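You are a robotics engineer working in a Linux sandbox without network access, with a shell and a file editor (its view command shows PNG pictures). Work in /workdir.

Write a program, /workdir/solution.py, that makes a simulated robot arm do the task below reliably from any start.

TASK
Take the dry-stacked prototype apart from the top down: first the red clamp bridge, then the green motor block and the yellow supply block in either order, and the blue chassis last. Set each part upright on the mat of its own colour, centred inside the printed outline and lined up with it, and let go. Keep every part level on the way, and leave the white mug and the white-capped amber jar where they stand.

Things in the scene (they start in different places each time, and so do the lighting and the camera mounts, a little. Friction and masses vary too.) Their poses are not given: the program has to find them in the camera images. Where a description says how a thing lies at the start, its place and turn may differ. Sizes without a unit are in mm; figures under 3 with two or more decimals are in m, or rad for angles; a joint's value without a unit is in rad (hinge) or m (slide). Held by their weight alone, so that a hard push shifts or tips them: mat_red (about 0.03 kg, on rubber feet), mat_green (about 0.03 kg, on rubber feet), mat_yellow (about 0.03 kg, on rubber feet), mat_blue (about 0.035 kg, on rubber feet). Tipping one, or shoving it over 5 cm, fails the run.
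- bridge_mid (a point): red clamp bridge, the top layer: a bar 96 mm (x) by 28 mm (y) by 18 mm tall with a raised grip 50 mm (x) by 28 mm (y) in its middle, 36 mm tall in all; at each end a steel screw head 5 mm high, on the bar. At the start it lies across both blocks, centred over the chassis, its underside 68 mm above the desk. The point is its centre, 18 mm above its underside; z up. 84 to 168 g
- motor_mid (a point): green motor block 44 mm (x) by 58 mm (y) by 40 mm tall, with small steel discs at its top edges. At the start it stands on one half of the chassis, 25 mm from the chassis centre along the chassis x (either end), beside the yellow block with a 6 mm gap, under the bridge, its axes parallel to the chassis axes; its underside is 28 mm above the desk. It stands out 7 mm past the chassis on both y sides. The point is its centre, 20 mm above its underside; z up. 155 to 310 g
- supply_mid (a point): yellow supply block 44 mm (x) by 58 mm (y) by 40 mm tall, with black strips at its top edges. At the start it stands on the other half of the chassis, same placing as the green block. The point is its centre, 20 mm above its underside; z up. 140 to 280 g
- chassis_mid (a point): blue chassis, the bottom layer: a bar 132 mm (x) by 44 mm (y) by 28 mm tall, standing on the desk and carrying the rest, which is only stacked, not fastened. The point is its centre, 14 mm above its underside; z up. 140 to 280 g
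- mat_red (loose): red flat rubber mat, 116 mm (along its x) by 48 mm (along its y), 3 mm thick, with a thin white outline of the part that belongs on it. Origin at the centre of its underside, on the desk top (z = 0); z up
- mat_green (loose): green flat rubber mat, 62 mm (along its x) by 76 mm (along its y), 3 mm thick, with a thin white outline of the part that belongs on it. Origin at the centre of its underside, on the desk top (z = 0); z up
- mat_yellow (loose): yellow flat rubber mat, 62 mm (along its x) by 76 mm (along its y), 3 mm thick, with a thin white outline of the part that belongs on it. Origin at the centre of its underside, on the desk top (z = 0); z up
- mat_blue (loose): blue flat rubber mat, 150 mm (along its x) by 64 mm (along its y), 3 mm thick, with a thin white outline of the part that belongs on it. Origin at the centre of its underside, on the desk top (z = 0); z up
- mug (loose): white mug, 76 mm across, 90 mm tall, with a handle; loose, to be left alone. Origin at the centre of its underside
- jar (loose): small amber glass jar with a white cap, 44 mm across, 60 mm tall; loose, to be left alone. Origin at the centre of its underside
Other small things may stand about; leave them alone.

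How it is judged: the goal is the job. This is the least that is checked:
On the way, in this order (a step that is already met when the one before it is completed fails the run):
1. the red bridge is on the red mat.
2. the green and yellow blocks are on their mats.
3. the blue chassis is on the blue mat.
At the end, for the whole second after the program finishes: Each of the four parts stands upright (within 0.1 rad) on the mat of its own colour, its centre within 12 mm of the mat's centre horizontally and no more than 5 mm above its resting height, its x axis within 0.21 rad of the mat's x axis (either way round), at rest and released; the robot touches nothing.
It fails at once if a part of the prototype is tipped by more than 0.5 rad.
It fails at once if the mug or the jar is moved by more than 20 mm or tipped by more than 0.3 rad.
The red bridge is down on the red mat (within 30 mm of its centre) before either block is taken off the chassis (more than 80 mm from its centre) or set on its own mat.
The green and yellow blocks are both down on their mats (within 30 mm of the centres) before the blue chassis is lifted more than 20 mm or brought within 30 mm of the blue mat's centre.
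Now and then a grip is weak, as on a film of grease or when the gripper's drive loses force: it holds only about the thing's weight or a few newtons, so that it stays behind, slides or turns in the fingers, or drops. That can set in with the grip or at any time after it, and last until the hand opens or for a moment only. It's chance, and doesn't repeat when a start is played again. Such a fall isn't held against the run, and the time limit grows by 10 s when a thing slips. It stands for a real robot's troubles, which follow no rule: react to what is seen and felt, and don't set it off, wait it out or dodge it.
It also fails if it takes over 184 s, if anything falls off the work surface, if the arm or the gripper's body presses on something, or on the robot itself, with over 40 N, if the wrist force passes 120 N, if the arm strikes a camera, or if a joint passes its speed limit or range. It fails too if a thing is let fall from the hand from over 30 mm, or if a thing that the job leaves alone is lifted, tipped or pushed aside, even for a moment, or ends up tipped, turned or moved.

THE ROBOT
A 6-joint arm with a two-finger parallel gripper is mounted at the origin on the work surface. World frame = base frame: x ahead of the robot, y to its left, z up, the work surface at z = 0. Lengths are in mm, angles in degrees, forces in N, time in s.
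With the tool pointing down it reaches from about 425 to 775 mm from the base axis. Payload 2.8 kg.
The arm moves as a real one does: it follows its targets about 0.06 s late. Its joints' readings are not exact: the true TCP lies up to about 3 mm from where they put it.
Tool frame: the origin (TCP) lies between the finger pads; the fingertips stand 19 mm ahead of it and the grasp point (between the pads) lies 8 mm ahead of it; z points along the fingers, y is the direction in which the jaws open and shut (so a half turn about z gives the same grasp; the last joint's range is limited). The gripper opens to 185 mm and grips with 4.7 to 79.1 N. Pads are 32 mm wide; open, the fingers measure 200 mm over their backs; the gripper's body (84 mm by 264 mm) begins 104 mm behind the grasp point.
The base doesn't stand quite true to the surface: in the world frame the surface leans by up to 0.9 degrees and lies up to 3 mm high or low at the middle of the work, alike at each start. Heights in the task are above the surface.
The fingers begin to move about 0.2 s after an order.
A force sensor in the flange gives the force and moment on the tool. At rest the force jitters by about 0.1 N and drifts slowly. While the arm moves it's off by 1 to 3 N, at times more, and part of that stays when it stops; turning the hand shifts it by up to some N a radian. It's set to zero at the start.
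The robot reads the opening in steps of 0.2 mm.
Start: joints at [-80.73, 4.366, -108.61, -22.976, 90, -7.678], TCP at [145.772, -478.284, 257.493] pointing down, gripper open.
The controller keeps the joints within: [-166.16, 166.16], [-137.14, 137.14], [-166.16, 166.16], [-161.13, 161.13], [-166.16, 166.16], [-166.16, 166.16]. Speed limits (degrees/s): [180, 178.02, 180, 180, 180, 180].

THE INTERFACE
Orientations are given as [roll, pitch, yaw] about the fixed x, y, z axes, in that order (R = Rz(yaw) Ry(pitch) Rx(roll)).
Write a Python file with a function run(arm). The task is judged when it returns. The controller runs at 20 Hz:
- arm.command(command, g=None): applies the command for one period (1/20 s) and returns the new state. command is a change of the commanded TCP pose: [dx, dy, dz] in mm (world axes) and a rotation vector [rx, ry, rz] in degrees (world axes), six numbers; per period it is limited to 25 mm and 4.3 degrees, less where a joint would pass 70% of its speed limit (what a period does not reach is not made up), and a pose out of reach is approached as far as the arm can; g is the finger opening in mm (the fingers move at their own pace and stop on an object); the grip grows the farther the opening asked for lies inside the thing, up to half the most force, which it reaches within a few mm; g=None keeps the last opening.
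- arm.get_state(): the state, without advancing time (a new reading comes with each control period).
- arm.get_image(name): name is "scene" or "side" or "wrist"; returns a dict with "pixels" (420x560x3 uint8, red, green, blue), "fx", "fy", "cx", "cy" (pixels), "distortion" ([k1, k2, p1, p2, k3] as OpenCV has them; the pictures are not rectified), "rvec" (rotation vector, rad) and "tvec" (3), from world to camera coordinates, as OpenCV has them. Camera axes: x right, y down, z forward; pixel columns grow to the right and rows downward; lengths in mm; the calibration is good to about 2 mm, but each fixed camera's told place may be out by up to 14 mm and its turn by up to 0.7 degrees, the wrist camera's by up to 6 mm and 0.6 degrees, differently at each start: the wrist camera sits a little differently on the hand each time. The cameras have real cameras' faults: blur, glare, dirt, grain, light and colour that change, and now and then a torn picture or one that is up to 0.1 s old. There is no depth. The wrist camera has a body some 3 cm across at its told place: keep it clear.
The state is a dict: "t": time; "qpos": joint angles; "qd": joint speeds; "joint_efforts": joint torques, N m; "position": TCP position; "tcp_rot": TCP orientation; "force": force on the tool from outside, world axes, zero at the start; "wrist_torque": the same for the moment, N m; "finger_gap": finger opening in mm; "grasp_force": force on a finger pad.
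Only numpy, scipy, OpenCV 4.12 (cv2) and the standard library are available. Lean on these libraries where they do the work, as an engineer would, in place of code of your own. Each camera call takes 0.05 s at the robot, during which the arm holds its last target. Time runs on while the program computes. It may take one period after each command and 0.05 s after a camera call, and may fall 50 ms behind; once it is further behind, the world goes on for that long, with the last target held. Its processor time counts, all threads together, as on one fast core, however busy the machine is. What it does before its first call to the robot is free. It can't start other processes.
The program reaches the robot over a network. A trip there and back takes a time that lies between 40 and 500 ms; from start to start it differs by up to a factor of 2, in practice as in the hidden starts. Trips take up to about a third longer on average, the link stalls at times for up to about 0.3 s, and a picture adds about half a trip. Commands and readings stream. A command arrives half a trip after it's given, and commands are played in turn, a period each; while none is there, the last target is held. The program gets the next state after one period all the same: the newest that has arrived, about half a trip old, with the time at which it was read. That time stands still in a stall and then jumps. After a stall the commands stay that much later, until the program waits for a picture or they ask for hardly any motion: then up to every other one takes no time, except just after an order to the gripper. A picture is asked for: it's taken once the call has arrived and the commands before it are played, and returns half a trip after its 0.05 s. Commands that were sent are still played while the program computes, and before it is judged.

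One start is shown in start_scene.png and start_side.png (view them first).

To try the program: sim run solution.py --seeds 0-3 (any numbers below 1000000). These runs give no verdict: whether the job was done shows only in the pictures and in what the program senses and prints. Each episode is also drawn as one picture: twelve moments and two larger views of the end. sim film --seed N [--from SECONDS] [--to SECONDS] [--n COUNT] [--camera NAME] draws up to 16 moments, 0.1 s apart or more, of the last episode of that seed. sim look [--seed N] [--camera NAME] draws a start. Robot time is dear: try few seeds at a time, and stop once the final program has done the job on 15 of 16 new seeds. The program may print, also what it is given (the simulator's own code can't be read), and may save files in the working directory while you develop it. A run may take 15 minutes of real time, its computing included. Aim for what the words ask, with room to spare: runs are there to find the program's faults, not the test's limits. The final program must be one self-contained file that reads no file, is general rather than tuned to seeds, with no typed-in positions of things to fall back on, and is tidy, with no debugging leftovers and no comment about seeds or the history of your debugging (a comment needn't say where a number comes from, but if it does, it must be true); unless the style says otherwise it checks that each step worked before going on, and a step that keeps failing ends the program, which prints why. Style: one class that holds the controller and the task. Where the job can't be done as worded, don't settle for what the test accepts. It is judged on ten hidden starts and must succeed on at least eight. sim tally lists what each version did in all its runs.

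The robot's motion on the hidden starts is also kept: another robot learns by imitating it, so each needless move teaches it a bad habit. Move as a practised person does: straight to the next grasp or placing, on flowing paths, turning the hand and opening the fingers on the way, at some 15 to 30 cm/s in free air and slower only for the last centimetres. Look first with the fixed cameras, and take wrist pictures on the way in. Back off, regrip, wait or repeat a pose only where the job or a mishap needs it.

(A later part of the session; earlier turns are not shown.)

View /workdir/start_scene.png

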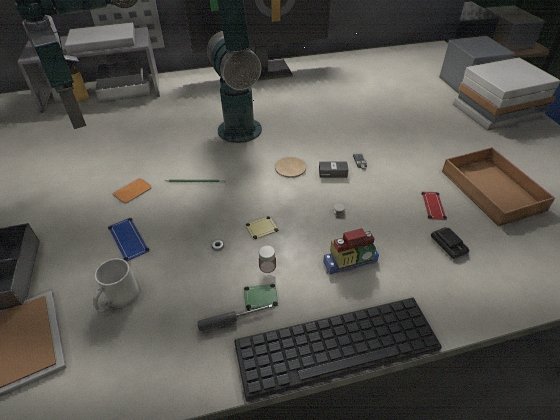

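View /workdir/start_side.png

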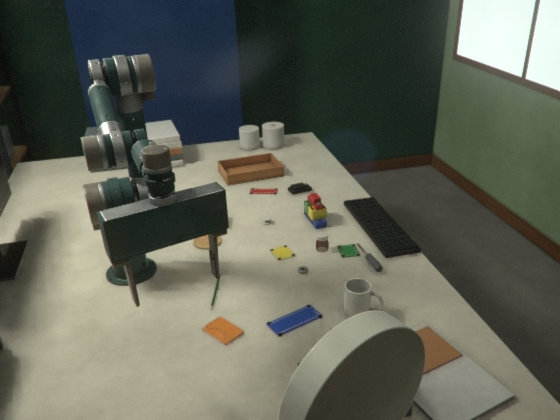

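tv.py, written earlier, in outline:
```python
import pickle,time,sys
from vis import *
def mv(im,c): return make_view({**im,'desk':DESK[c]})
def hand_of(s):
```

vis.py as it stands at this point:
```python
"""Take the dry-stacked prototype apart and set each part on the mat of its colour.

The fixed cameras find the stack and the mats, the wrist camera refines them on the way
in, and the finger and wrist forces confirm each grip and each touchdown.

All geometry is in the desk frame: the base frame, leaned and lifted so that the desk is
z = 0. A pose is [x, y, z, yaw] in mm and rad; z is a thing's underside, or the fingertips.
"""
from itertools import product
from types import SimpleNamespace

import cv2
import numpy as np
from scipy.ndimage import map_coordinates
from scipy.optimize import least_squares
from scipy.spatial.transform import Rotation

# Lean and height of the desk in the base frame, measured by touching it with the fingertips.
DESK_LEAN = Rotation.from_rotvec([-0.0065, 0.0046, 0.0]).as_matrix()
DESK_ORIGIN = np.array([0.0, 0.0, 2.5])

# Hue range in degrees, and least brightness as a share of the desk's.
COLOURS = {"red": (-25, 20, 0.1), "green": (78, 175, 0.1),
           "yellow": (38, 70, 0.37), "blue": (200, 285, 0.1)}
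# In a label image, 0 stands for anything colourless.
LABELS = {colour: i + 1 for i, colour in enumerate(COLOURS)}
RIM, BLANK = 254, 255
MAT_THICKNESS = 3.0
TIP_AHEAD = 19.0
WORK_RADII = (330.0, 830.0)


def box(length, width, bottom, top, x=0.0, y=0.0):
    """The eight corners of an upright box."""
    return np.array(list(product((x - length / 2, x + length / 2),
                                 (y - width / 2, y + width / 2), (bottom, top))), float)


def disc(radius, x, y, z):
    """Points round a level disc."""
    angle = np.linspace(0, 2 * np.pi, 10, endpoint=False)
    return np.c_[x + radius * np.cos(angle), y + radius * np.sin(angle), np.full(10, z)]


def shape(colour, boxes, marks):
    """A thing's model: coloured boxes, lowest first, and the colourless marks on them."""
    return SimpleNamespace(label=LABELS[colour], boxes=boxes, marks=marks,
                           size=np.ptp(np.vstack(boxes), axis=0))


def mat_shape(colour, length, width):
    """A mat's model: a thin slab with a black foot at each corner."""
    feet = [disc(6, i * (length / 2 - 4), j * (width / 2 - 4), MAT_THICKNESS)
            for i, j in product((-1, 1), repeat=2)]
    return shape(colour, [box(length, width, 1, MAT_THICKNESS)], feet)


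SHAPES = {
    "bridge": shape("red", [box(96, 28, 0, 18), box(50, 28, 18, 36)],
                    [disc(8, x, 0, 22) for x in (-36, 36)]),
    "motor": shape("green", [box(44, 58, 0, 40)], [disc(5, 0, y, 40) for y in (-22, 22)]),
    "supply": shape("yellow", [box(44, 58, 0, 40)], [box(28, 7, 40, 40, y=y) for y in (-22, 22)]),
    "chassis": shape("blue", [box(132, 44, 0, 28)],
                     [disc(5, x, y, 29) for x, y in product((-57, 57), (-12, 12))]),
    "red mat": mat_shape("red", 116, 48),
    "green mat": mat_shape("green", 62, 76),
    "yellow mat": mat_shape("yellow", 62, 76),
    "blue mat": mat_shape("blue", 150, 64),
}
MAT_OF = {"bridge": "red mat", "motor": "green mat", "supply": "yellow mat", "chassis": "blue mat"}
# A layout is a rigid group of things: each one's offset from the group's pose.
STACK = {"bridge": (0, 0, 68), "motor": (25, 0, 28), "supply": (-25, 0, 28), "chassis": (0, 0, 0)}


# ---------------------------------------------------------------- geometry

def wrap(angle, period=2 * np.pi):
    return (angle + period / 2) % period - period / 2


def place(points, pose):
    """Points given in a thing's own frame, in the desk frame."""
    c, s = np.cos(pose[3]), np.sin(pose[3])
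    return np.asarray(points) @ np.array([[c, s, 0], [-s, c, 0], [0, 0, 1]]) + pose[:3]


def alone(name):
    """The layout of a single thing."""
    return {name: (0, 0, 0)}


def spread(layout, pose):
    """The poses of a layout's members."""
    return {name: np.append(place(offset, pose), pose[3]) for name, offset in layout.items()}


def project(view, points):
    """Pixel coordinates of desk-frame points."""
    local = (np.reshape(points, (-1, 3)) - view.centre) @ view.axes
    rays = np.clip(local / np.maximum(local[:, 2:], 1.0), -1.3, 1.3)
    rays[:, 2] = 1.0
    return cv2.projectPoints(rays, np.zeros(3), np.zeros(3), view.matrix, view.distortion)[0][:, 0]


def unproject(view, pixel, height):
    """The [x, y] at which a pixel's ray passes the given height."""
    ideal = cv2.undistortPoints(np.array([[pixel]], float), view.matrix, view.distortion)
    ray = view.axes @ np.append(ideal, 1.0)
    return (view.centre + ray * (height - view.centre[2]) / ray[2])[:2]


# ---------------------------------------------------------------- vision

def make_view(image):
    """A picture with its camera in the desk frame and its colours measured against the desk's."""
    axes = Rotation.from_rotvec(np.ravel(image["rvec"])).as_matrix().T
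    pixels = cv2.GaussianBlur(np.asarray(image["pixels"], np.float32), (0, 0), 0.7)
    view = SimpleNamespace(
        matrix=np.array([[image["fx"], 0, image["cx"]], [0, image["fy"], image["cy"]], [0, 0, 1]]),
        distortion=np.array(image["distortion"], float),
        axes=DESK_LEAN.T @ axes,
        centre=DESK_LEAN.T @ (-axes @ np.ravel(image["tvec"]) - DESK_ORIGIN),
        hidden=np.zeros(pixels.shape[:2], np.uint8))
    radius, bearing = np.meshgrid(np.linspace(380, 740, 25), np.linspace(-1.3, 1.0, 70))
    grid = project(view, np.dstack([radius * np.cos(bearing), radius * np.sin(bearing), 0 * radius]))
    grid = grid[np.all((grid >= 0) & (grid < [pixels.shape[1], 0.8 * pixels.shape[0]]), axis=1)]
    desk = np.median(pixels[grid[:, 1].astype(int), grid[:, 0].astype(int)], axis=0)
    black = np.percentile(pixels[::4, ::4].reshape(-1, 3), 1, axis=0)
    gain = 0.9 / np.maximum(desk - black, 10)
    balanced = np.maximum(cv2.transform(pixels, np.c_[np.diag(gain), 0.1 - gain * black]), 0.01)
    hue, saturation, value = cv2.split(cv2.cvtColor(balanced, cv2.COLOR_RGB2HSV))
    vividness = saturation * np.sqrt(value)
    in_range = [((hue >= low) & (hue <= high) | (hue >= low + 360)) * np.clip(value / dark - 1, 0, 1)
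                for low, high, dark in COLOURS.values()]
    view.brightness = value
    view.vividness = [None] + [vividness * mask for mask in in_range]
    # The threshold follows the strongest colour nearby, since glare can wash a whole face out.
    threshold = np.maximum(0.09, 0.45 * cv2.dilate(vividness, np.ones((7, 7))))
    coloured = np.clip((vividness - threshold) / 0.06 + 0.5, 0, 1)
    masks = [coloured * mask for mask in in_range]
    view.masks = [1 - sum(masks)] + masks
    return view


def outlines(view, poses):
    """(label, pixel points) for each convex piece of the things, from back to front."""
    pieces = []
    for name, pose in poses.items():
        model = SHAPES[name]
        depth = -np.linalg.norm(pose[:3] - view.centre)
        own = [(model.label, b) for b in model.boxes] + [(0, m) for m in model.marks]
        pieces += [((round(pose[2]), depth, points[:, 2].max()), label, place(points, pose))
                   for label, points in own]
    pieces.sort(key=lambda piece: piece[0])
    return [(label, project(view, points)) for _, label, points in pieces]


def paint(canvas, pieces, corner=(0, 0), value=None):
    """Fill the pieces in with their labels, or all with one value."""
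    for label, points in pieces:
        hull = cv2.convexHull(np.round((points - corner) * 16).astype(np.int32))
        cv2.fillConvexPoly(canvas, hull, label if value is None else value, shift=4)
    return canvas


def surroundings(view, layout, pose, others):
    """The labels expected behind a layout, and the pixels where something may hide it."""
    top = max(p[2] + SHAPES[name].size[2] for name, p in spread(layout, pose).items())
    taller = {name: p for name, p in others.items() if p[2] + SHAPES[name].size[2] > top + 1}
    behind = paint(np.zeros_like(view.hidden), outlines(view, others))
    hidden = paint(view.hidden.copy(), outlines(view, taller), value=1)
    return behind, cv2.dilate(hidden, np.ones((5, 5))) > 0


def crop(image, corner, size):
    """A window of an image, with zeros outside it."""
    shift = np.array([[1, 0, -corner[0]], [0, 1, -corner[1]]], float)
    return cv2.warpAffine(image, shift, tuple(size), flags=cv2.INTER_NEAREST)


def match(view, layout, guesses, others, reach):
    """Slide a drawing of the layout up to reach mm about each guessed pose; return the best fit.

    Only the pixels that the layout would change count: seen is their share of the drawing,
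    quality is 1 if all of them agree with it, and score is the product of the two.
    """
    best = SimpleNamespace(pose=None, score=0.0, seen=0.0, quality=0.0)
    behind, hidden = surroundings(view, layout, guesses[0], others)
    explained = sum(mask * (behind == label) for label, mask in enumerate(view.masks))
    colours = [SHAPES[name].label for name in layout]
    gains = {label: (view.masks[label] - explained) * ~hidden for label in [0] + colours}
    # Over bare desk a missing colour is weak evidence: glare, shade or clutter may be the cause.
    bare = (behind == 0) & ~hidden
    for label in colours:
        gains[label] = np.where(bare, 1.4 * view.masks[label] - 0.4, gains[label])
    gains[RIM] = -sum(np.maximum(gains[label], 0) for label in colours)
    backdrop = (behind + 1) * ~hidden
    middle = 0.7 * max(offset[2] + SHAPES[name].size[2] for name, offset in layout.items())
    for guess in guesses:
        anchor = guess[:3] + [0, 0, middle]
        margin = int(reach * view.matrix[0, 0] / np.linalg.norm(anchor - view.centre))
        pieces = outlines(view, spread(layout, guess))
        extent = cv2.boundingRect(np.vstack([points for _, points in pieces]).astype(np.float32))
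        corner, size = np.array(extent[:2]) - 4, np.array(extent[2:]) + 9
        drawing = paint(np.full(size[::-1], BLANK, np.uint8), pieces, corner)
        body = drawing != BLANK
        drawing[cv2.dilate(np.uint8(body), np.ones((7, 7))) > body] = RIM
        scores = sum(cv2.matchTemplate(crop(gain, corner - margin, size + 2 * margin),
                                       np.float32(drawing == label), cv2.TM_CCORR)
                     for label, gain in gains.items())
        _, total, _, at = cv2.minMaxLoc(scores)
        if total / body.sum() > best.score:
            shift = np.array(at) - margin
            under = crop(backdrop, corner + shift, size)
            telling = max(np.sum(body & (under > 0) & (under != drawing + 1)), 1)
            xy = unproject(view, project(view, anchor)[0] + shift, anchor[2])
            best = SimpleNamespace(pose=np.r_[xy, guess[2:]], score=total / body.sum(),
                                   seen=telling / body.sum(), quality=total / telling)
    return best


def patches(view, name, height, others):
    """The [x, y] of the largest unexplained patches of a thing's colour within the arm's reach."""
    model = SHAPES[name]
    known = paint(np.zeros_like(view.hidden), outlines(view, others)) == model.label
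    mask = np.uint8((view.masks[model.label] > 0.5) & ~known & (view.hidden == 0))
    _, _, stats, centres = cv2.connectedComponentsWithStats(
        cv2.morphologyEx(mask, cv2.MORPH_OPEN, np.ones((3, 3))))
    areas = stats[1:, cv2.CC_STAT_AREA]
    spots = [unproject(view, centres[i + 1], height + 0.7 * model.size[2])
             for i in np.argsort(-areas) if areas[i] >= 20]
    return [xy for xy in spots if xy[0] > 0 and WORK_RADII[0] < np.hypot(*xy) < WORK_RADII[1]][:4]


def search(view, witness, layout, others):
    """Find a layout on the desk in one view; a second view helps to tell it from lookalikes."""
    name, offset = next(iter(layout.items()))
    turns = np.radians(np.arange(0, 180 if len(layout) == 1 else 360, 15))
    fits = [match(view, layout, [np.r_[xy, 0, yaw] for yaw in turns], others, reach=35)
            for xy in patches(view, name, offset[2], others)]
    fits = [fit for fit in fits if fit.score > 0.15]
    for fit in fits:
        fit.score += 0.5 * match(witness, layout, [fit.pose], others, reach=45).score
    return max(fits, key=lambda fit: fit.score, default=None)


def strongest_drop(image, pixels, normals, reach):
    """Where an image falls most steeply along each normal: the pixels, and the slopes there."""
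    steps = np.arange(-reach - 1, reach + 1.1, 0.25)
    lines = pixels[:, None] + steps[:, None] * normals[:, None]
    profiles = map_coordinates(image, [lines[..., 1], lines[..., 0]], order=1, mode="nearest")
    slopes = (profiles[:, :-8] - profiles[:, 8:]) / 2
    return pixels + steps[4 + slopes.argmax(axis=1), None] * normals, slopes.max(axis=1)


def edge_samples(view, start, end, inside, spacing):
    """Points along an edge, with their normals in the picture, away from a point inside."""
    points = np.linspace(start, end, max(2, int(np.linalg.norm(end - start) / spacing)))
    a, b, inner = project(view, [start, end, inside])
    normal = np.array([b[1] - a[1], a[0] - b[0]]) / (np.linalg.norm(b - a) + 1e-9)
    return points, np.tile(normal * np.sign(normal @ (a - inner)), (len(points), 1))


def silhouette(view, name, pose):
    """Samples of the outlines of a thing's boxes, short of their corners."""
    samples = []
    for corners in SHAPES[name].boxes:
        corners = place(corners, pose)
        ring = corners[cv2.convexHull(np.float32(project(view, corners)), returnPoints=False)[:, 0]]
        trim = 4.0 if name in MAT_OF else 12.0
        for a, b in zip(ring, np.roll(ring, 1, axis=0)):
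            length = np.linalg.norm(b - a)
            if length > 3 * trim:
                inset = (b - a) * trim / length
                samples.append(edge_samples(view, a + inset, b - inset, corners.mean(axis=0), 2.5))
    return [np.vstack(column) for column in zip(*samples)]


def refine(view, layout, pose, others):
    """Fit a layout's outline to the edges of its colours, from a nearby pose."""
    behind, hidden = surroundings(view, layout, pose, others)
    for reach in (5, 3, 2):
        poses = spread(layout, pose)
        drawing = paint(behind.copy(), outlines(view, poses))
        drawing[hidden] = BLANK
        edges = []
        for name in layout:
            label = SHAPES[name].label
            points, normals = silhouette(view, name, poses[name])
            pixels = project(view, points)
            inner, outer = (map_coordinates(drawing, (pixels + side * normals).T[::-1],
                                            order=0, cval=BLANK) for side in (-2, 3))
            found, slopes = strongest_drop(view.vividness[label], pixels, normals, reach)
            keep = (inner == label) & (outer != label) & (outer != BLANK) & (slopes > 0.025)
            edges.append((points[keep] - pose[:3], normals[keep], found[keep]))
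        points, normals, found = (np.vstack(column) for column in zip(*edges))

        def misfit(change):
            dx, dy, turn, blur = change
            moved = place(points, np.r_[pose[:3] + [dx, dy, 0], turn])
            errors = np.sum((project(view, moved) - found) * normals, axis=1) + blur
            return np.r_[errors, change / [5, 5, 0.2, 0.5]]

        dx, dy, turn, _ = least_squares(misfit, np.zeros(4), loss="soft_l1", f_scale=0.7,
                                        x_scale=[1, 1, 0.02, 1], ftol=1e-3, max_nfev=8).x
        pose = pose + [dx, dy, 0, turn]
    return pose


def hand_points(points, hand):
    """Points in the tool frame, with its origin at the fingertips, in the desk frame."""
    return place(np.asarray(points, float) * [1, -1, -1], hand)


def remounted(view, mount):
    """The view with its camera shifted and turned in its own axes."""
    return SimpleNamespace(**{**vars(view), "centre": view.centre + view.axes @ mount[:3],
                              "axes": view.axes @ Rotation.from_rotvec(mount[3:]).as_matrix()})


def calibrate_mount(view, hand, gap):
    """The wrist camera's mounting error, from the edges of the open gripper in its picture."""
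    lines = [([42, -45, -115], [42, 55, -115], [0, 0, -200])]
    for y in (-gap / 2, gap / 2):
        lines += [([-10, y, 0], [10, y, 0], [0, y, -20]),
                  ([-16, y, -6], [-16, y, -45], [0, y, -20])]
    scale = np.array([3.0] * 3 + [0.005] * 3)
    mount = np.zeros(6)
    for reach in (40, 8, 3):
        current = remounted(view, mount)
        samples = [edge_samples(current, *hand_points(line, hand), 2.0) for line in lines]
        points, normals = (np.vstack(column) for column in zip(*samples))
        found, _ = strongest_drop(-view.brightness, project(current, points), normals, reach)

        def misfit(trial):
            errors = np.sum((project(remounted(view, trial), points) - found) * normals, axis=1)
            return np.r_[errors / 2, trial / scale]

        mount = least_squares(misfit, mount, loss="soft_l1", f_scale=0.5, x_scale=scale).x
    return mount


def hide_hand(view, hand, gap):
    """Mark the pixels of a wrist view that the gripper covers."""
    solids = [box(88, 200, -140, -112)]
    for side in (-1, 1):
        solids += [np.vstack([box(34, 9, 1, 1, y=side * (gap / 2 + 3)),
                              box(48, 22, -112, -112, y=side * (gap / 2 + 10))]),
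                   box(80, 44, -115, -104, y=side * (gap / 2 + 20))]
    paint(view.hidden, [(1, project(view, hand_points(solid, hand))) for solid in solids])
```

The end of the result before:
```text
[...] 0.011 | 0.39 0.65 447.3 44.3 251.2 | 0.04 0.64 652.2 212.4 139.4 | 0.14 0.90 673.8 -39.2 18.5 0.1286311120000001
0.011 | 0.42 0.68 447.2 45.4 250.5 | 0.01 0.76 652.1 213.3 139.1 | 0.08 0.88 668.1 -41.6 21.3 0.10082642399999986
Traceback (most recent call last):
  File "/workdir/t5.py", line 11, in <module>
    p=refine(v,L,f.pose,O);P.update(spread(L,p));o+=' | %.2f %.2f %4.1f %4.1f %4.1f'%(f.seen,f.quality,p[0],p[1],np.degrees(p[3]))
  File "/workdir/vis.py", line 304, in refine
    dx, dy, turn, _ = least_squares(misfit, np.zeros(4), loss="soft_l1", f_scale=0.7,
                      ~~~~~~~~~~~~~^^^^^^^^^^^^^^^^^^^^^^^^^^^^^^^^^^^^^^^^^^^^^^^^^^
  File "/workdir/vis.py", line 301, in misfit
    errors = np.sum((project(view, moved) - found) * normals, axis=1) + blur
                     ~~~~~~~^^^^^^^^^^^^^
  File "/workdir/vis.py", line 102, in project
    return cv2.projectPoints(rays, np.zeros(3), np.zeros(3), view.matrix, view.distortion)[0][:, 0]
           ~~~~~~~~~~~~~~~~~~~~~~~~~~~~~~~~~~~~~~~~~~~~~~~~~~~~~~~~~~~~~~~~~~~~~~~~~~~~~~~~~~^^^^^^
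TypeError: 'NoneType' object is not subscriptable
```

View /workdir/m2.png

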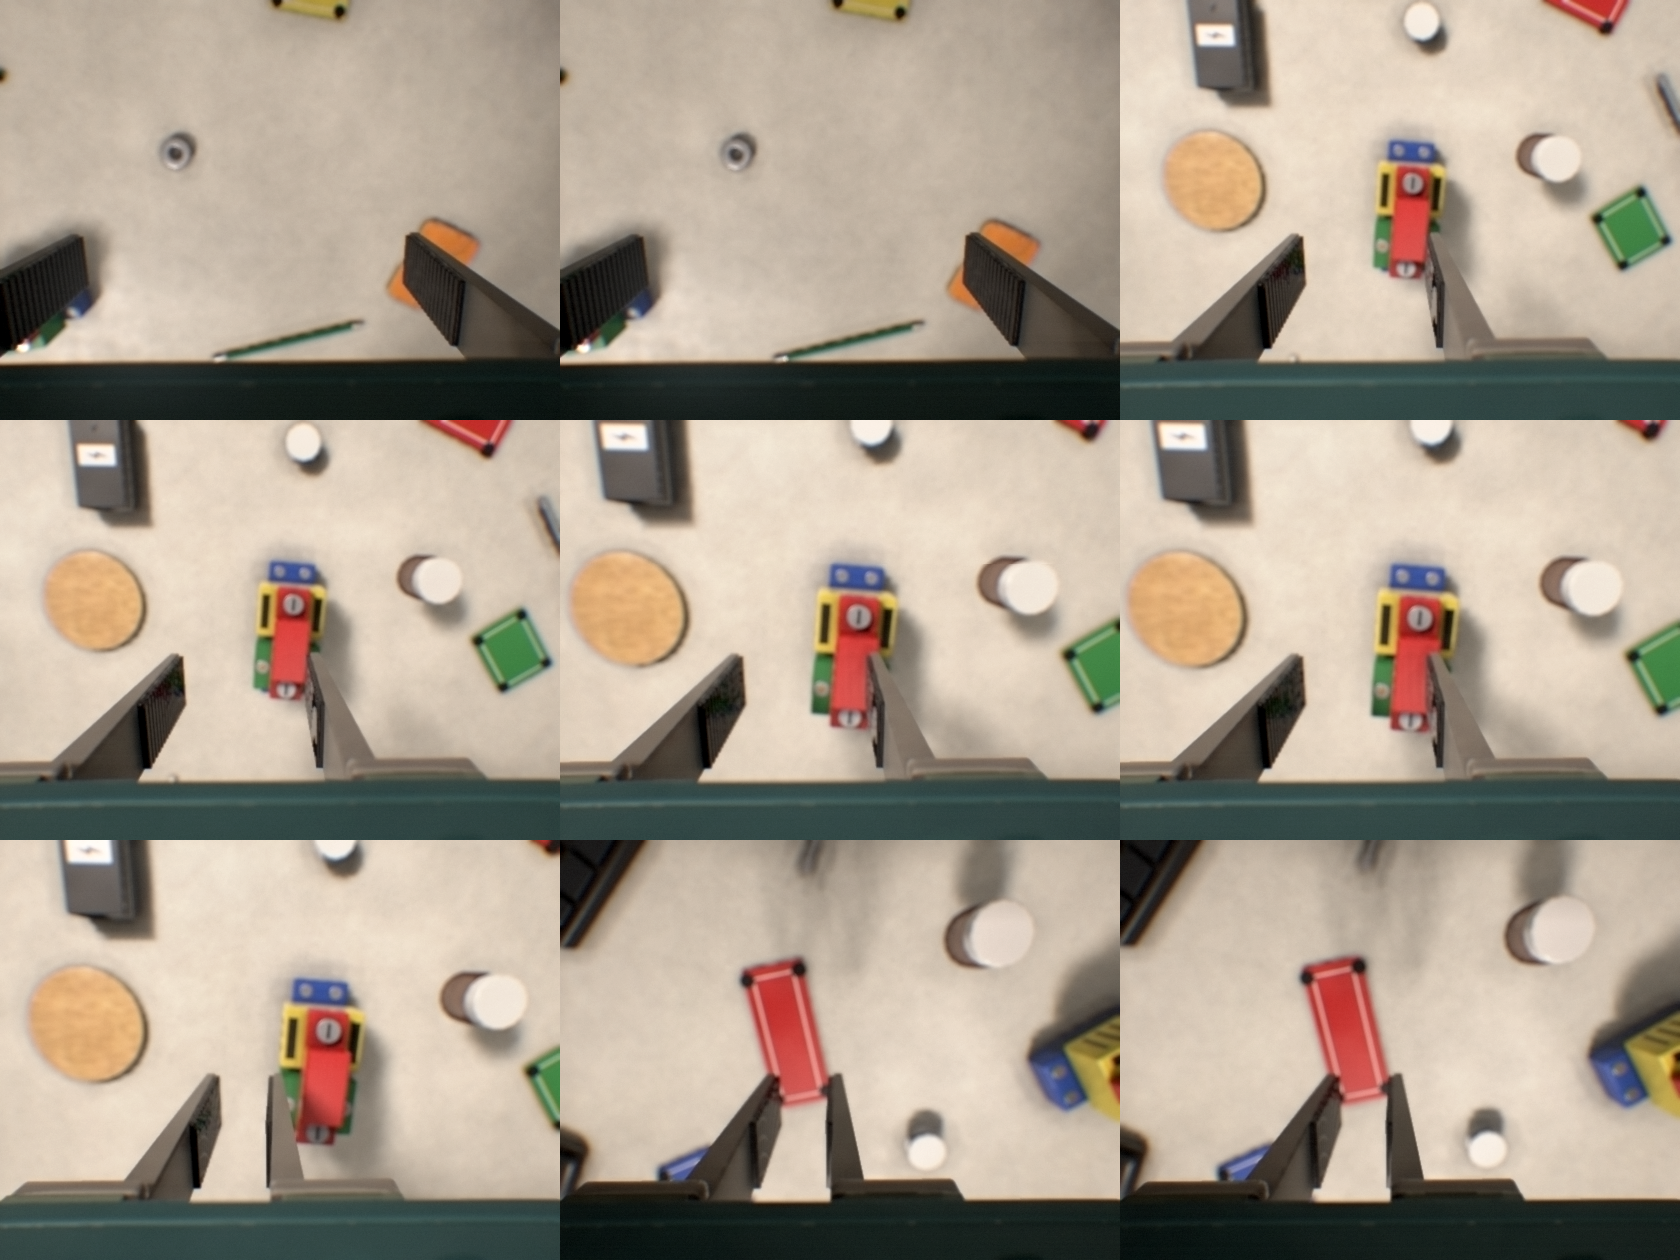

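```bash
cd /workdir; export OMP_NUM_THREADS=1 OPENBLAS_NUM_THREADS=1; cat > t6.py <<'E'
from tv import *
import vis
T=[];orig=vis.strongest_drop;rec=[]
def sd(i,p,n,r):
    f=orig(i,p,n,r);rec.append((p,f[0]));return f
vis.strongest_drop=sd
for s in range(8):
    d=pickle.load(open(f'data/s{s}.pkl','rb'));rec.clear();im=d['wrist'][0]
    h,_=hand_of(d['state']);m=calibrate_mount(make_view(im),h,d['state']['finger_gap']);print(m[:3],np.degrees(m[3:]))
    I=cv2.resize((255*(im['pixels'][...,::-1]/255)**.5).astype('u1'),None,fx=1.5,fy=1.5)
    for P,c in((rec[0][0],(255,0,0)),(rec[-1][0],(0,0,255)),(rec[0][1],(0,255,0))):
        for p in P: cv2.circle(I,tuple(np.round(p*1.5).astype(int)),1,c,-1)
    T.append(I[300:])
cv2.imwrite('m.png',np.vstack([np.hstack(T[i:i+2]) for i in range(0,8,2)]))
E
python3 t6.py
```

View /workdir/m.png

```text
[-2.33  2.54  2.27] [1.6  0.03 0.53]
[2.76 3.32 1.23] [1.55 0.08 0.41]
[-1.63  3.49 -1.24] [ 1.96 -0.19 -0.01]
[-1.13  0.28  4.87] [0.03 0.04 0.28]
[-1.24 -1.74 -1.09] [-1.25  0.01  0.41]
[-3.01 -2.41  2.3 ] [-2.21  0.   -0.23]
[-3.13  1.96  5.64] [0.86 0.06 0.25]
[-0.38 -2.22  3.63] [-0.48  0.09  0.25]
```

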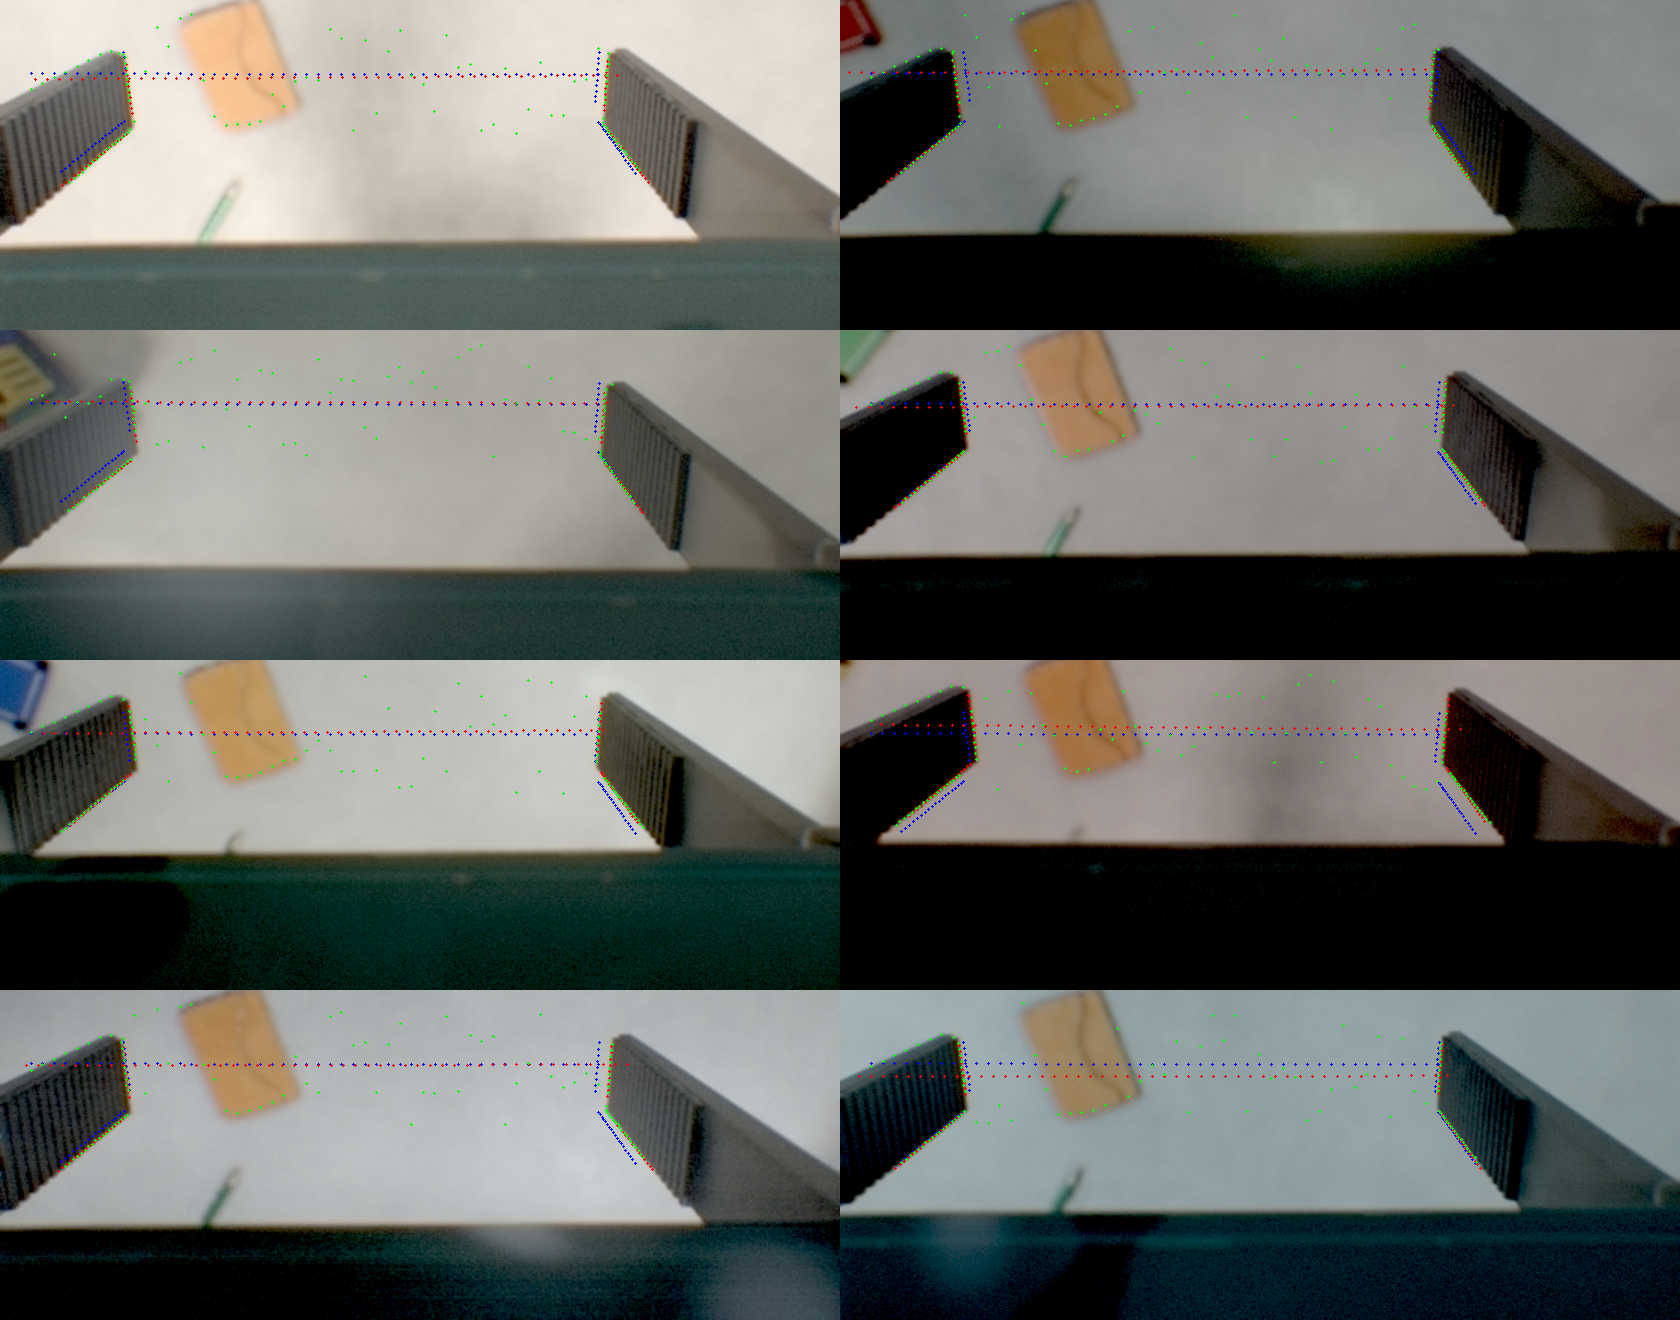

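```bash
cd /workdir; export OMP_NUM_THREADS=1 OPENBLAS_NUM_THREADS=1; python3 - <<'E'
s=open('vis.py').read()
s=s.replace('lines = [([42, -45, -115], [42, 55, -115], [0, 0, -200])]','lines = []').replace('(40, 8, 3)','(18, 3)').replace('[-16, y, -45]','[-16, y, -50]')
s=s.replace('from the edges of the open gripper in its picture','from the edges of the open pads in its picture')
a=s.index('def hide_hand')
s=s[:a]+'''def hide_hand(view, hand, gap):
    """Mark the pixels of a wrist view that the gripper covers."""
    solids = [box(56, 160, -120, -115)]
    for side in (-1, 1):
        solids.append(np.vstack([box(32, 7, 0, 0, y=side * (gap / 2 + 3)),
                                 box(44, 16, -115, -115, y=side * (gap / 2 + 7))]))
    paint(view.hidden, [(1, project(view, hand_points(solid, hand))) for solid in solids])

'''
s=s.replace('''for column in zip(*edges))
''','''for column in zip(*edges))
        if len(points) < 8:
            return pose, np.inf
''')
s=s.replace('''        dx, dy, turn, _ = least_squares(misfit, np.zeros(4), loss="soft_l1", f_scale=0.7,
                                        x_scale=[1, 1, 0.02, 1], ftol=1e-3, max_nfev=8).x
        pose = pose + [dx, dy, 0, turn]
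    return pose
''','''        fit = least_squares(misfit, np.zeros(4), loss="soft_l1", f_scale=0.7,
                            x_scale=[1, 1, 0.02, 1], ftol=1e-3, max_nfev=6)
        pose = pose + [fit.x[0], fit.x[1], 0, fit.x[2]]
    variances = np.diag(np.linalg.pinv(fit.jac.T @ fit.jac))
    return pose, np.sqrt(variances[:3] @ [1, 1, 40 ** 2])
''').replace('''to the edges of its colours, from a nearby pose."""''','''to its colours' edges; return the pose and its uncertainty in mm."""''')
open('vis.py','w').write(s)
E
python3 t6.py
cat > ctl.py <<'E'

# ---------------------------------------------------------------- motion

PERIOD = 0.05
TRAVEL_SPEED = 290.0
VERTICAL_SPEED = 200.0
TOUCH_SPEED = 7.0
TURN_SPEED = np.radians(75)
CRUISE_HEIGHT = 115.0      # of the lowest point of hand or load: above the mug and the stack
CORNER_HEIGHT = 38.0       # how far below that a path may begin to bend
INNER_RADIUS = 425.0
WRIST_RANGE = np.radians(145)


def progress(duration, ramp=0.45):
    """Fractions of a move, one a period: duration at full speed, eased in and out."""
    speeds = np.convolve(np.ones(int(duration / PERIOD) + 1), np.hanning(round(ramp / PERIOD) + 2)[1:-1])
    return np.cumsum(speeds) / speeds.sum()


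def line(change, speed, ramp=0.45):
    """A straight move, as offsets from its start."""
    duration = max(np.linalg.norm(change[:3]) / speed, abs(change[3]) / TURN_SPEED)
    return np.outer(progress(duration, ramp), change)


def overlay(*timed_moves):
    """The sum of (first period, offsets) moves."""
    length = max(first + len(move) for first, move in timed_moves)
    return sum(np.vstack([np.zeros((first, 4)), move, np.tile(move[-1], (length - first - len(move), 1))])
               for first, move in timed_moves)


def arch(start, goal, cruise):
    """Poses that rise to the cruise height, cross and come down, with rounded corners."""
    rise, fall = max(cruise - start[2], 0), max(cruise - goal[2], 0)
    up = line(np.array([0, 0, rise, 0]), VERTICAL_SPEED)
    down = line(np.array([0, 0, -fall, 0]), VERTICAL_SPEED)
    across = line(goal - start - up[-1] - down[-1], TRAVEL_SPEED)

    # Bow the crossing outwards where a straight line would pass too near the base.
    xy = start[:2] + across[:, :2]
    radii = np.linalg.norm(xy, axis=1)
    covered = np.linalg.norm(across[:, :2], axis=1)
    sag = np.interp(covered, covered[[0, -1]], radii[[0, -1]]) - radii
    needed = min(INNER_RADIUS, radii[0], radii[-1]) - radii
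    across[:, :2] += xy * (np.clip(np.max(needed / (sag + 1)), 0, 1) * sag / radii)[:, None]

    # A crossing hardly moves in its first and last two periods.
    leave = max(np.sum(up[:, 2] < rise - CORNER_HEIGHT) - 2, 0)
    arrive = max(leave + len(across) - 2 - np.sum(down[:, 2] > -CORNER_HEIGHT), len(up) * (rise > 0))
    return start + overlay((0, up), (leave, across), (arrive, down))


# ---------------------------------------------------------------- the task

TIP_CLEARANCE = 8.0        # fingertips above the underside of the part they hold
JAW_CLEARANCE = 20.0
SQUEEZE = 2.0
TOUCH_FORCE = 3.5
BUMP_FORCE = 12.0
PLACING_TOLERANCE = 6.0, 0.12
ATTEMPTS = 4


class Disassembler:
    """Drives the arm and carries out the task."""

    def __init__(self, arm):
        self.arm = arm
        self.state = arm.get_state()
        self.target = self.hand()
        self.mount = np.zeros(6)
        self.poses = {}        # where each thing on the desk is believed to be
        self.surveyed = {}     # where the fixed cameras put each mat
        self.offsets = []      # (place, error) of the fixed cameras, as the wrist camera found it
        self.pinned = set()    # things whose poses come from the wrist camera
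        self.held = None
        self.held_gap = 0.0

    def run(self):
        try:
            self.survey()
            order = ["bridge", "motor", "supply", "chassis"]
            for i, name in enumerate(order):
                self.transfer(name, order[i + 1:])
            self.rise(80.0)
            print("All four parts are on their mats.")
        except RuntimeError as reason:
            print(f"Stopped: {reason}")

    # ---- arm

    def hand(self):
        """The measured pose of the fingertips."""
        axes = DESK_LEAN.T @ Rotation.from_euler("xyz", self.state["tcp_rot"], degrees=True).as_matrix()
        tips = DESK_LEAN.T @ (self.state["position"] - DESK_ORIGIN) + TIP_AHEAD * axes[:, 2]
        return np.append(tips, np.arctan2(axes[1, 0], axes[0, 0]))

    def step(self, pose, opening=None):
        change = pose - self.target
        turn = np.degrees(change[3]) * DESK_LEAN[:, 2]
        self.state = self.arm.command([*DESK_LEAN @ change[:3], *turn], opening)
        self.target = pose.copy()

    def follow(self, path, opening=None, until=None):
        """Run through a path; return False if until() came true and cut it short."""
        for pose in path:
            self.step(pose, opening)
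            if until is not None and until():
                return False
        return True

    def hold(self, seconds, opening=None, until=None):
        return self.follow([self.target] * round(seconds / PERIOD), opening, until)

    def travel(self, goal, opening=None):
        """Arch over to a pose; brake and return False if the load is lost on the way."""
        path = arch(self.target, goal, CRUISE_HEIGHT + (TIP_CLEARANCE if self.held else 0))
        for i, pose in enumerate(path):
            self.step(pose, opening)
            if self.load_lost():
                times = i + np.cumsum([0.8, 0.6, 0.4, 0.2])
                self.follow(np.transpose([np.interp(times, range(len(path)), axis) for axis in path.T]))
                return False
        return True

    def rise(self, height, opening=None):
        climb = np.array([0, 0, max(height - self.target[2], 0), 0])
        self.follow(self.target + line(climb, VERTICAL_SPEED), opening)

    def load_lost(self):
        return self.held is not None and self.state["finger_gap"] < self.held_gap - 1.0

    def lift_force(self):
        return self.state["force"][2]

    def choose_yaw(self, stops):
        """The hand's yaw at the first of the poses, for the least turning over all of them."""
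        choices = []
        for x, y, _, yaw in stops:
            bearing = np.arctan2(y, x)
            nearest = wrap(yaw - bearing, np.pi)
            choices.append([bearing + turn for turn in nearest + np.array([-np.pi, 0, np.pi])
                            if abs(turn) < WRIST_RANGE])
        return min(product(*choices), key=lambda yaws: np.sum(np.diff([self.target[3], *yaws]) ** 2))[0]

    def above(self, name, height, yaw=None):
        """The hand's pose over a thing and in line with it, turned as near to yaw as may be."""
        yaw = self.target[3] if yaw is None else yaw
        pose = self.poses[name]
        return np.r_[pose[:2], height, yaw + wrap(pose[3] - yaw, np.pi)]

    # ---- looking

    def others(self, layout):
        return {name: pose for name, pose in self.poses.items() if name not in layout}

    def wrist_view(self):
        """A wrist picture, with the gripper and its load masked."""
        view = remounted(make_view(self.arm.get_image("wrist")), self.mount)
        self.state = self.arm.get_state()
        hide_hand(view, self.hand(), self.state["finger_gap"])
        if self.held:
            load = {self.held: self.hand() - [0, 0, TIP_CLEARANCE, 0]}
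            paint(view.hidden, outlines(view, load), value=1)
        return view

    def survey(self):
        """Find the stack and the mats with the fixed cameras, and calibrate the wrist camera."""
        missing = [STACK] + [alone(mat) for mat in MAT_OF.values()]
        for _ in range(ATTEMPTS):
            scene, side = (make_view(self.arm.get_image(name)) for name in ("scene", "side"))
            for layout, (view, witness) in product(list(missing), [(scene, side), (side, scene)]):
                fit = search(view, witness, layout, self.poses) if layout in missing else None
                if fit is not None and fit.score > 0.2:
                    self.poses.update(spread(layout, refine(view, layout, fit.pose, self.poses)[0]))
                    missing.remove(layout)
            if not missing:
                break
        else:
            raise RuntimeError(f"the fixed cameras do not show the {next(iter(missing[0]))}")
        self.surveyed = dict(self.poses)
        view = make_view(self.arm.get_image("wrist"))
        self.mount = calibrate_mount(view, self.hand(), self.state["finger_gap"])
        self.state = self.arm.command([0, 0, 0, *Rotation.from_matrix(DESK_LEAN).as_rotvec(degrees=True)])

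    def pin(self, view, layout, pose, turns=(0,), reach=40, least_seen=0.12):
        """Measure a layout near a pose in a wrist view; return whether that worked."""
        others = self.others(layout)
        fit = match(view, layout, [pose + [0, 0, 0, np.radians(turn)] for turn in turns], others, reach)
        if fit.seen < least_seen or fit.quality < 0.35:
            print("DBG nofit", list(layout), fit)
            return False
        old = pose
        pose, doubt = refine(view, layout, fit.pose, others)
        print("DBG", self.state["t"], list(layout), "seen %.2f q %.2f doubt %.2f" % (fit.seen, fit.quality, doubt), np.round(pose * [1, 1, 1, 57.3], 1), np.round((pose - old) * [1, 1, 1, 57.3], 1))
        if doubt > 2.0:
            return False
        for name, own in spread(layout, pose).items():
            self.poses[name] = own
            self.pinned.add(name)
            if name in self.surveyed:
                self.offsets.append((own[:2], own[:2] - self.surveyed.pop(name)[:2]))
        places, errors = np.transpose(self.offsets, (1, 0, 2))
        for name, rough in self.surveyed.items():
            weights = 1 / (np.sum((places - rough[:2]) ** 2, axis=1) + 1)
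            self.poses[name] = rough + np.r_[np.average(errors, axis=0, weights=weights), 0, 0]
        return True

    # ---- steps

    def pick(self, name, later):
        width = SHAPES[name].size[1]
        stops = [self.poses[thing] for part in [name] + later for thing in (part, MAT_OF[part])]
        yaw = self.choose_yaw(stops)
        top = self.poses[name][2] + SHAPES[name].size[2]
        self.travel(self.above(name, max(CRUISE_HEIGHT, top + 55), yaw), width + JAW_CLEARANCE)
        view = self.wrist_view()
        if name in self.surveyed:
            if not self.pin(view, STACK, self.poses["chassis"], turns=(0, 180)):
                raise RuntimeError("no stack")
        elif not self.pin(view, alone(name), self.poses[name], reach=15):
            raise RuntimeError("no part")
        grasp = self.above(name, self.poses[name][2] + TIP_CLEARANCE)
        change = grasp - self.target
        self.follow(self.target + overlay((0, line(change * [1, 1, 0, 1], VERTICAL_SPEED, 0.3)),
                                          (0, line(change * [0, 0, 1, 0], VERTICAL_SPEED))))
        if self.hold(1.5, width - SQUEEZE, lambda: self.state["grasp_force"] > 4):
            return False
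        self.hold(0.05)
        self.held, self.held_gap = name, self.state["finger_gap"]
        del self.poses[name]
        return True

    def put(self, name, later):
        mat = MAT_OF[name]
        stops = [self.poses[mat]] + [self.poses[thing] for part in later for thing in (part, MAT_OF[part])]
        if not self.travel(self.above(mat, CRUISE_HEIGHT + TIP_CLEARANCE, self.choose_yaw(stops))):
            return False
        self.pin(self.wrist_view(), alone(mat), self.poses[mat], reach=25)
        change = self.above(mat, MAT_THICKNESS + TIP_CLEARANCE + 4) - self.target
        down = line(change * [0, 0, 1, 0], VERTICAL_SPEED, 0.55)
        creep = np.outer(np.arange(1, 30), [0, 0, -TOUCH_SPEED * PERIOD, 0])
        path = self.target + overlay((0, line(change * [1, 1, 0, 1], VERTICAL_SPEED, 0.3)), (0, down), (len(down) - 5, creep))
        free = self.lift_force()
        if self.follow(path, until=lambda: self.lift_force() > free + TOUCH_FORCE or self.load_lost()) or self.load_lost():
            return False
        self.step(np.r_[self.target[:2], self.hand()[2], self.target[3]], self.held_gap + JAW_CLEARANCE)
        self.hold(0.15)
        self.held = None
        self.poses[name] = np.r_[self.target[:2], MAT_THICKNESS, self.target[3]]
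        self.wrist_view()
        return True

    def transfer(self, name, later):
        if not (self.pick(name, later) and self.put(name, later)):
            self.hold(0.5)
            self.rise(150, 90)
            for camera in ("wrist", "scene", "side"):
                self.arm.get_image(camera)
            raise RuntimeError("lost " + name)


def run(arm):
    cv2.setNumThreads(1)
    Disassembler(arm).run()
E
cat > harness.py <<'E'


class _Rec:
    def __init__(s, arm): s.a=arm; s.log=[]; s.pics=[]; s.d=None
    def get_state(s): return s.a.get_state()
    def command(s,c,g=None):
        st=s.a.command(c,g); s.log.append((s.d.target.copy(),g,st,s.d.held)); return st
    def get_image(s,n):
        im=s.a.get_image(n); s.pics.append(dict(cam=n,im=im,st=s.a.get_state(),poses=dict(s.d.poses),held=s.d.held)); return im
def run(arm):
    import pickle
    cv2.setNumThreads(1)
    r=_Rec(arm); r.d=Disassembler(r)
    try: r.d.run(); r.get_image('wrist'); r.get_image('scene')
    finally:
        k=int(abs(r.pics[0]['im']['tvec'][0])*1000); print('KEY',k)
        pickle.dump((r.log,r.pics,r.d.mount),open('data/k%d.pkl'%k,'wb'))
E
cat > go.sh <<'E'
cat vis.py ctl.py harness.py > dev.py
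sim run dev.py --seeds $1 | tee out.txt
awk '/^seed [0-9]+:/{s=$2+0} /KEY/{system("mv data/k"$2".pkl data/r"s".pkl")}' out.txt
E
bash go.sh 0-2
```

```text
[-2.48 -2.71  3.2 ] [0.08 0.07 0.54]
[ 1.91 -1.92  2.05] [0.08 0.23 0.26]
[-2.24 -3.17 -0.18] [ 0.07 -0.09 -0.12]
[-1.26  0.23  4.9 ] [0.02 0.07 0.28]
[-1.34  2.61 -1.86] [-0.02  0.03  0.41]
[-2.66  5.31  0.98] [-0.02 -0.02 -0.05]
[-2.85 -0.7   6.19] [0.07 0.03 0.36]
[-0.18 -0.16  3.1 ] [0.07 0.07 0.33]
seed 0: ran (38.32 s, 0.7 s of it while the program computed)
  peaks (forces smoothed over 0.04 s; joint_speed as a share of its limit): {'wrist_N': 14.58, 'joint_speed': 0.5}
  printed:
    DBG 4.1417 ['bridge', 'motor', 'supply', 'chassis'] seen 0.78 q 0.68 doubt 0.30 [447.9  46.8   0.  251.6] [24.5 -2.7  0.  -0.1]
    DBG 7.4167 ['red mat'] seen 0.36 q 0.75 doubt 5.03 [655.4 206.1   0.  143. ] [-1.7 -7.8  0.   2.2]
    DBG 12.0333 ['motor'] seen 0.96 q 0.85 doubt 0.43 [437.8  17.7  28.  250.1] [-2.2 -5.4  0.  -1.6]
    DBG 15.4083 ['green mat'] seen 0.42 q 0.94 doubt 0.83 [671.8 -43.9   0.   18.4] [-10.4   1.2   0.    0.7]
    DBG 19.5083 ['supply'] seen 0.89 q 0.89 doubt 0.44 [455.1  66.2  28.  251. ] [-0.7 -4.3  0.  -0.6]
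    DBG 23.8083 ['yellow mat'] seen 0.52 q 0.79 doubt 0.76 [ 575.1 -403.4    0.   140.8] [ 4.5  8.8  0.  12.5]
    DBG 29.2083 ['chassis'] seen 0.94 q 0.96 doubt 0.26 [447.4  46.3   0.  251.1] [-0.5 -0.5  0.  -0.5]
    DBG 33.5 ['blue mat'] seen 0.17 q 0.87 doubt 0.76 [584.3 384.6   0.  153.7] [-6.9 -6.1  0.   0.2]
    All four parts are on their mats.
    KEY 161350
seed 1: ran (38.52 s, 0.64 s of it while the program computed)
  peaks (forces smoothed over 0.04 s; joint_speed as a share of its limit): {'wrist_N': 20.21, 'joint_speed': 0.33}
  printed:
    DBG 4.8583 ['bridge', 'motor', 'supply', 'chassis'] seen 0.79 q 0.68 doubt 0.26 [630.9 187.1   0.  340.5] [-9.   4.9  0.  -0. ]
    DBG 9.0333 ['red mat'] seen 0.29 q 0.93 doubt 0.79 [ 461.6 -339.     0.    36.3] [-5.3 -8.   0.   0.1]
    DBG 14.1667 ['motor'] seen 0.96 q 0.85 doubt 0.55 [651.7 179.4  28.  339.2] [-2.8  0.6  0.  -1.4]
    DBG 18.0167 ['green mat'] seen 0.55 q 0.98 doubt 0.63 [ 644.3 -193.     0.    -7. ] [ 0.7 -1.4  0.   0.3]
    DBG 22.5417 ['supply'] seen 0.90 q 0.75 doubt 0.50 [607.8 193.4  28.  341.7] [ 0.5 -2.1  0.   1.1]
    DBG 25.8667 ['yellow mat'] seen 0.52 q 0.93 doubt 0.73 [459.   -4.9   0.    2.9] [-1.2 -1.   0.  -0.8]
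    DBG 30.1667 ['chassis'] seen 0.94 q 0.96 doubt 0.26 [631.3 186.2   0.  341.2] [ 0.4 -0.9  0.   0.6]
    DBG 33.7833 ['blue mat'] seen 0.21 q 0.58 doubt 1.64 [467.6 355.7   0.   -5.9] [15.4 -0.1  0.  -2.5]
    All four parts are on their mats.
    KEY 186632
seed 2: ran (14.74 s, 0.66 s of it while the program computed)
  peaks (forces smoothed over 0.04 s; joint_speed as a share of its limit): {'wrist_N': 3.5, 'joint_speed': 0.26}
  printed:
    DBG 3.2833 ['bridge', 'motor', 'supply', 'chassis'] seen 0.73 q 0.63 doubt 0.28 [ 396.6 -323.4    0.   143.2] [ -5.  -12.9   0.   -0.3]
    DBG 7.9583 ['red mat'] seen 0.32 q 0.73 doubt 5.02 [409.1 289.3   0.  147. ] [15.4 -1.6  0.   0. ]
    Stopped: lost bridge
    KEY 149853
seed 0 drawn, picture: /workdir/pics/film_14_0.png
seed 1 drawn, picture: /workdir/pics/film_14_1.png
seed 2 drawn, picture: /workdir/pics/film_14_2.png
3 run
```

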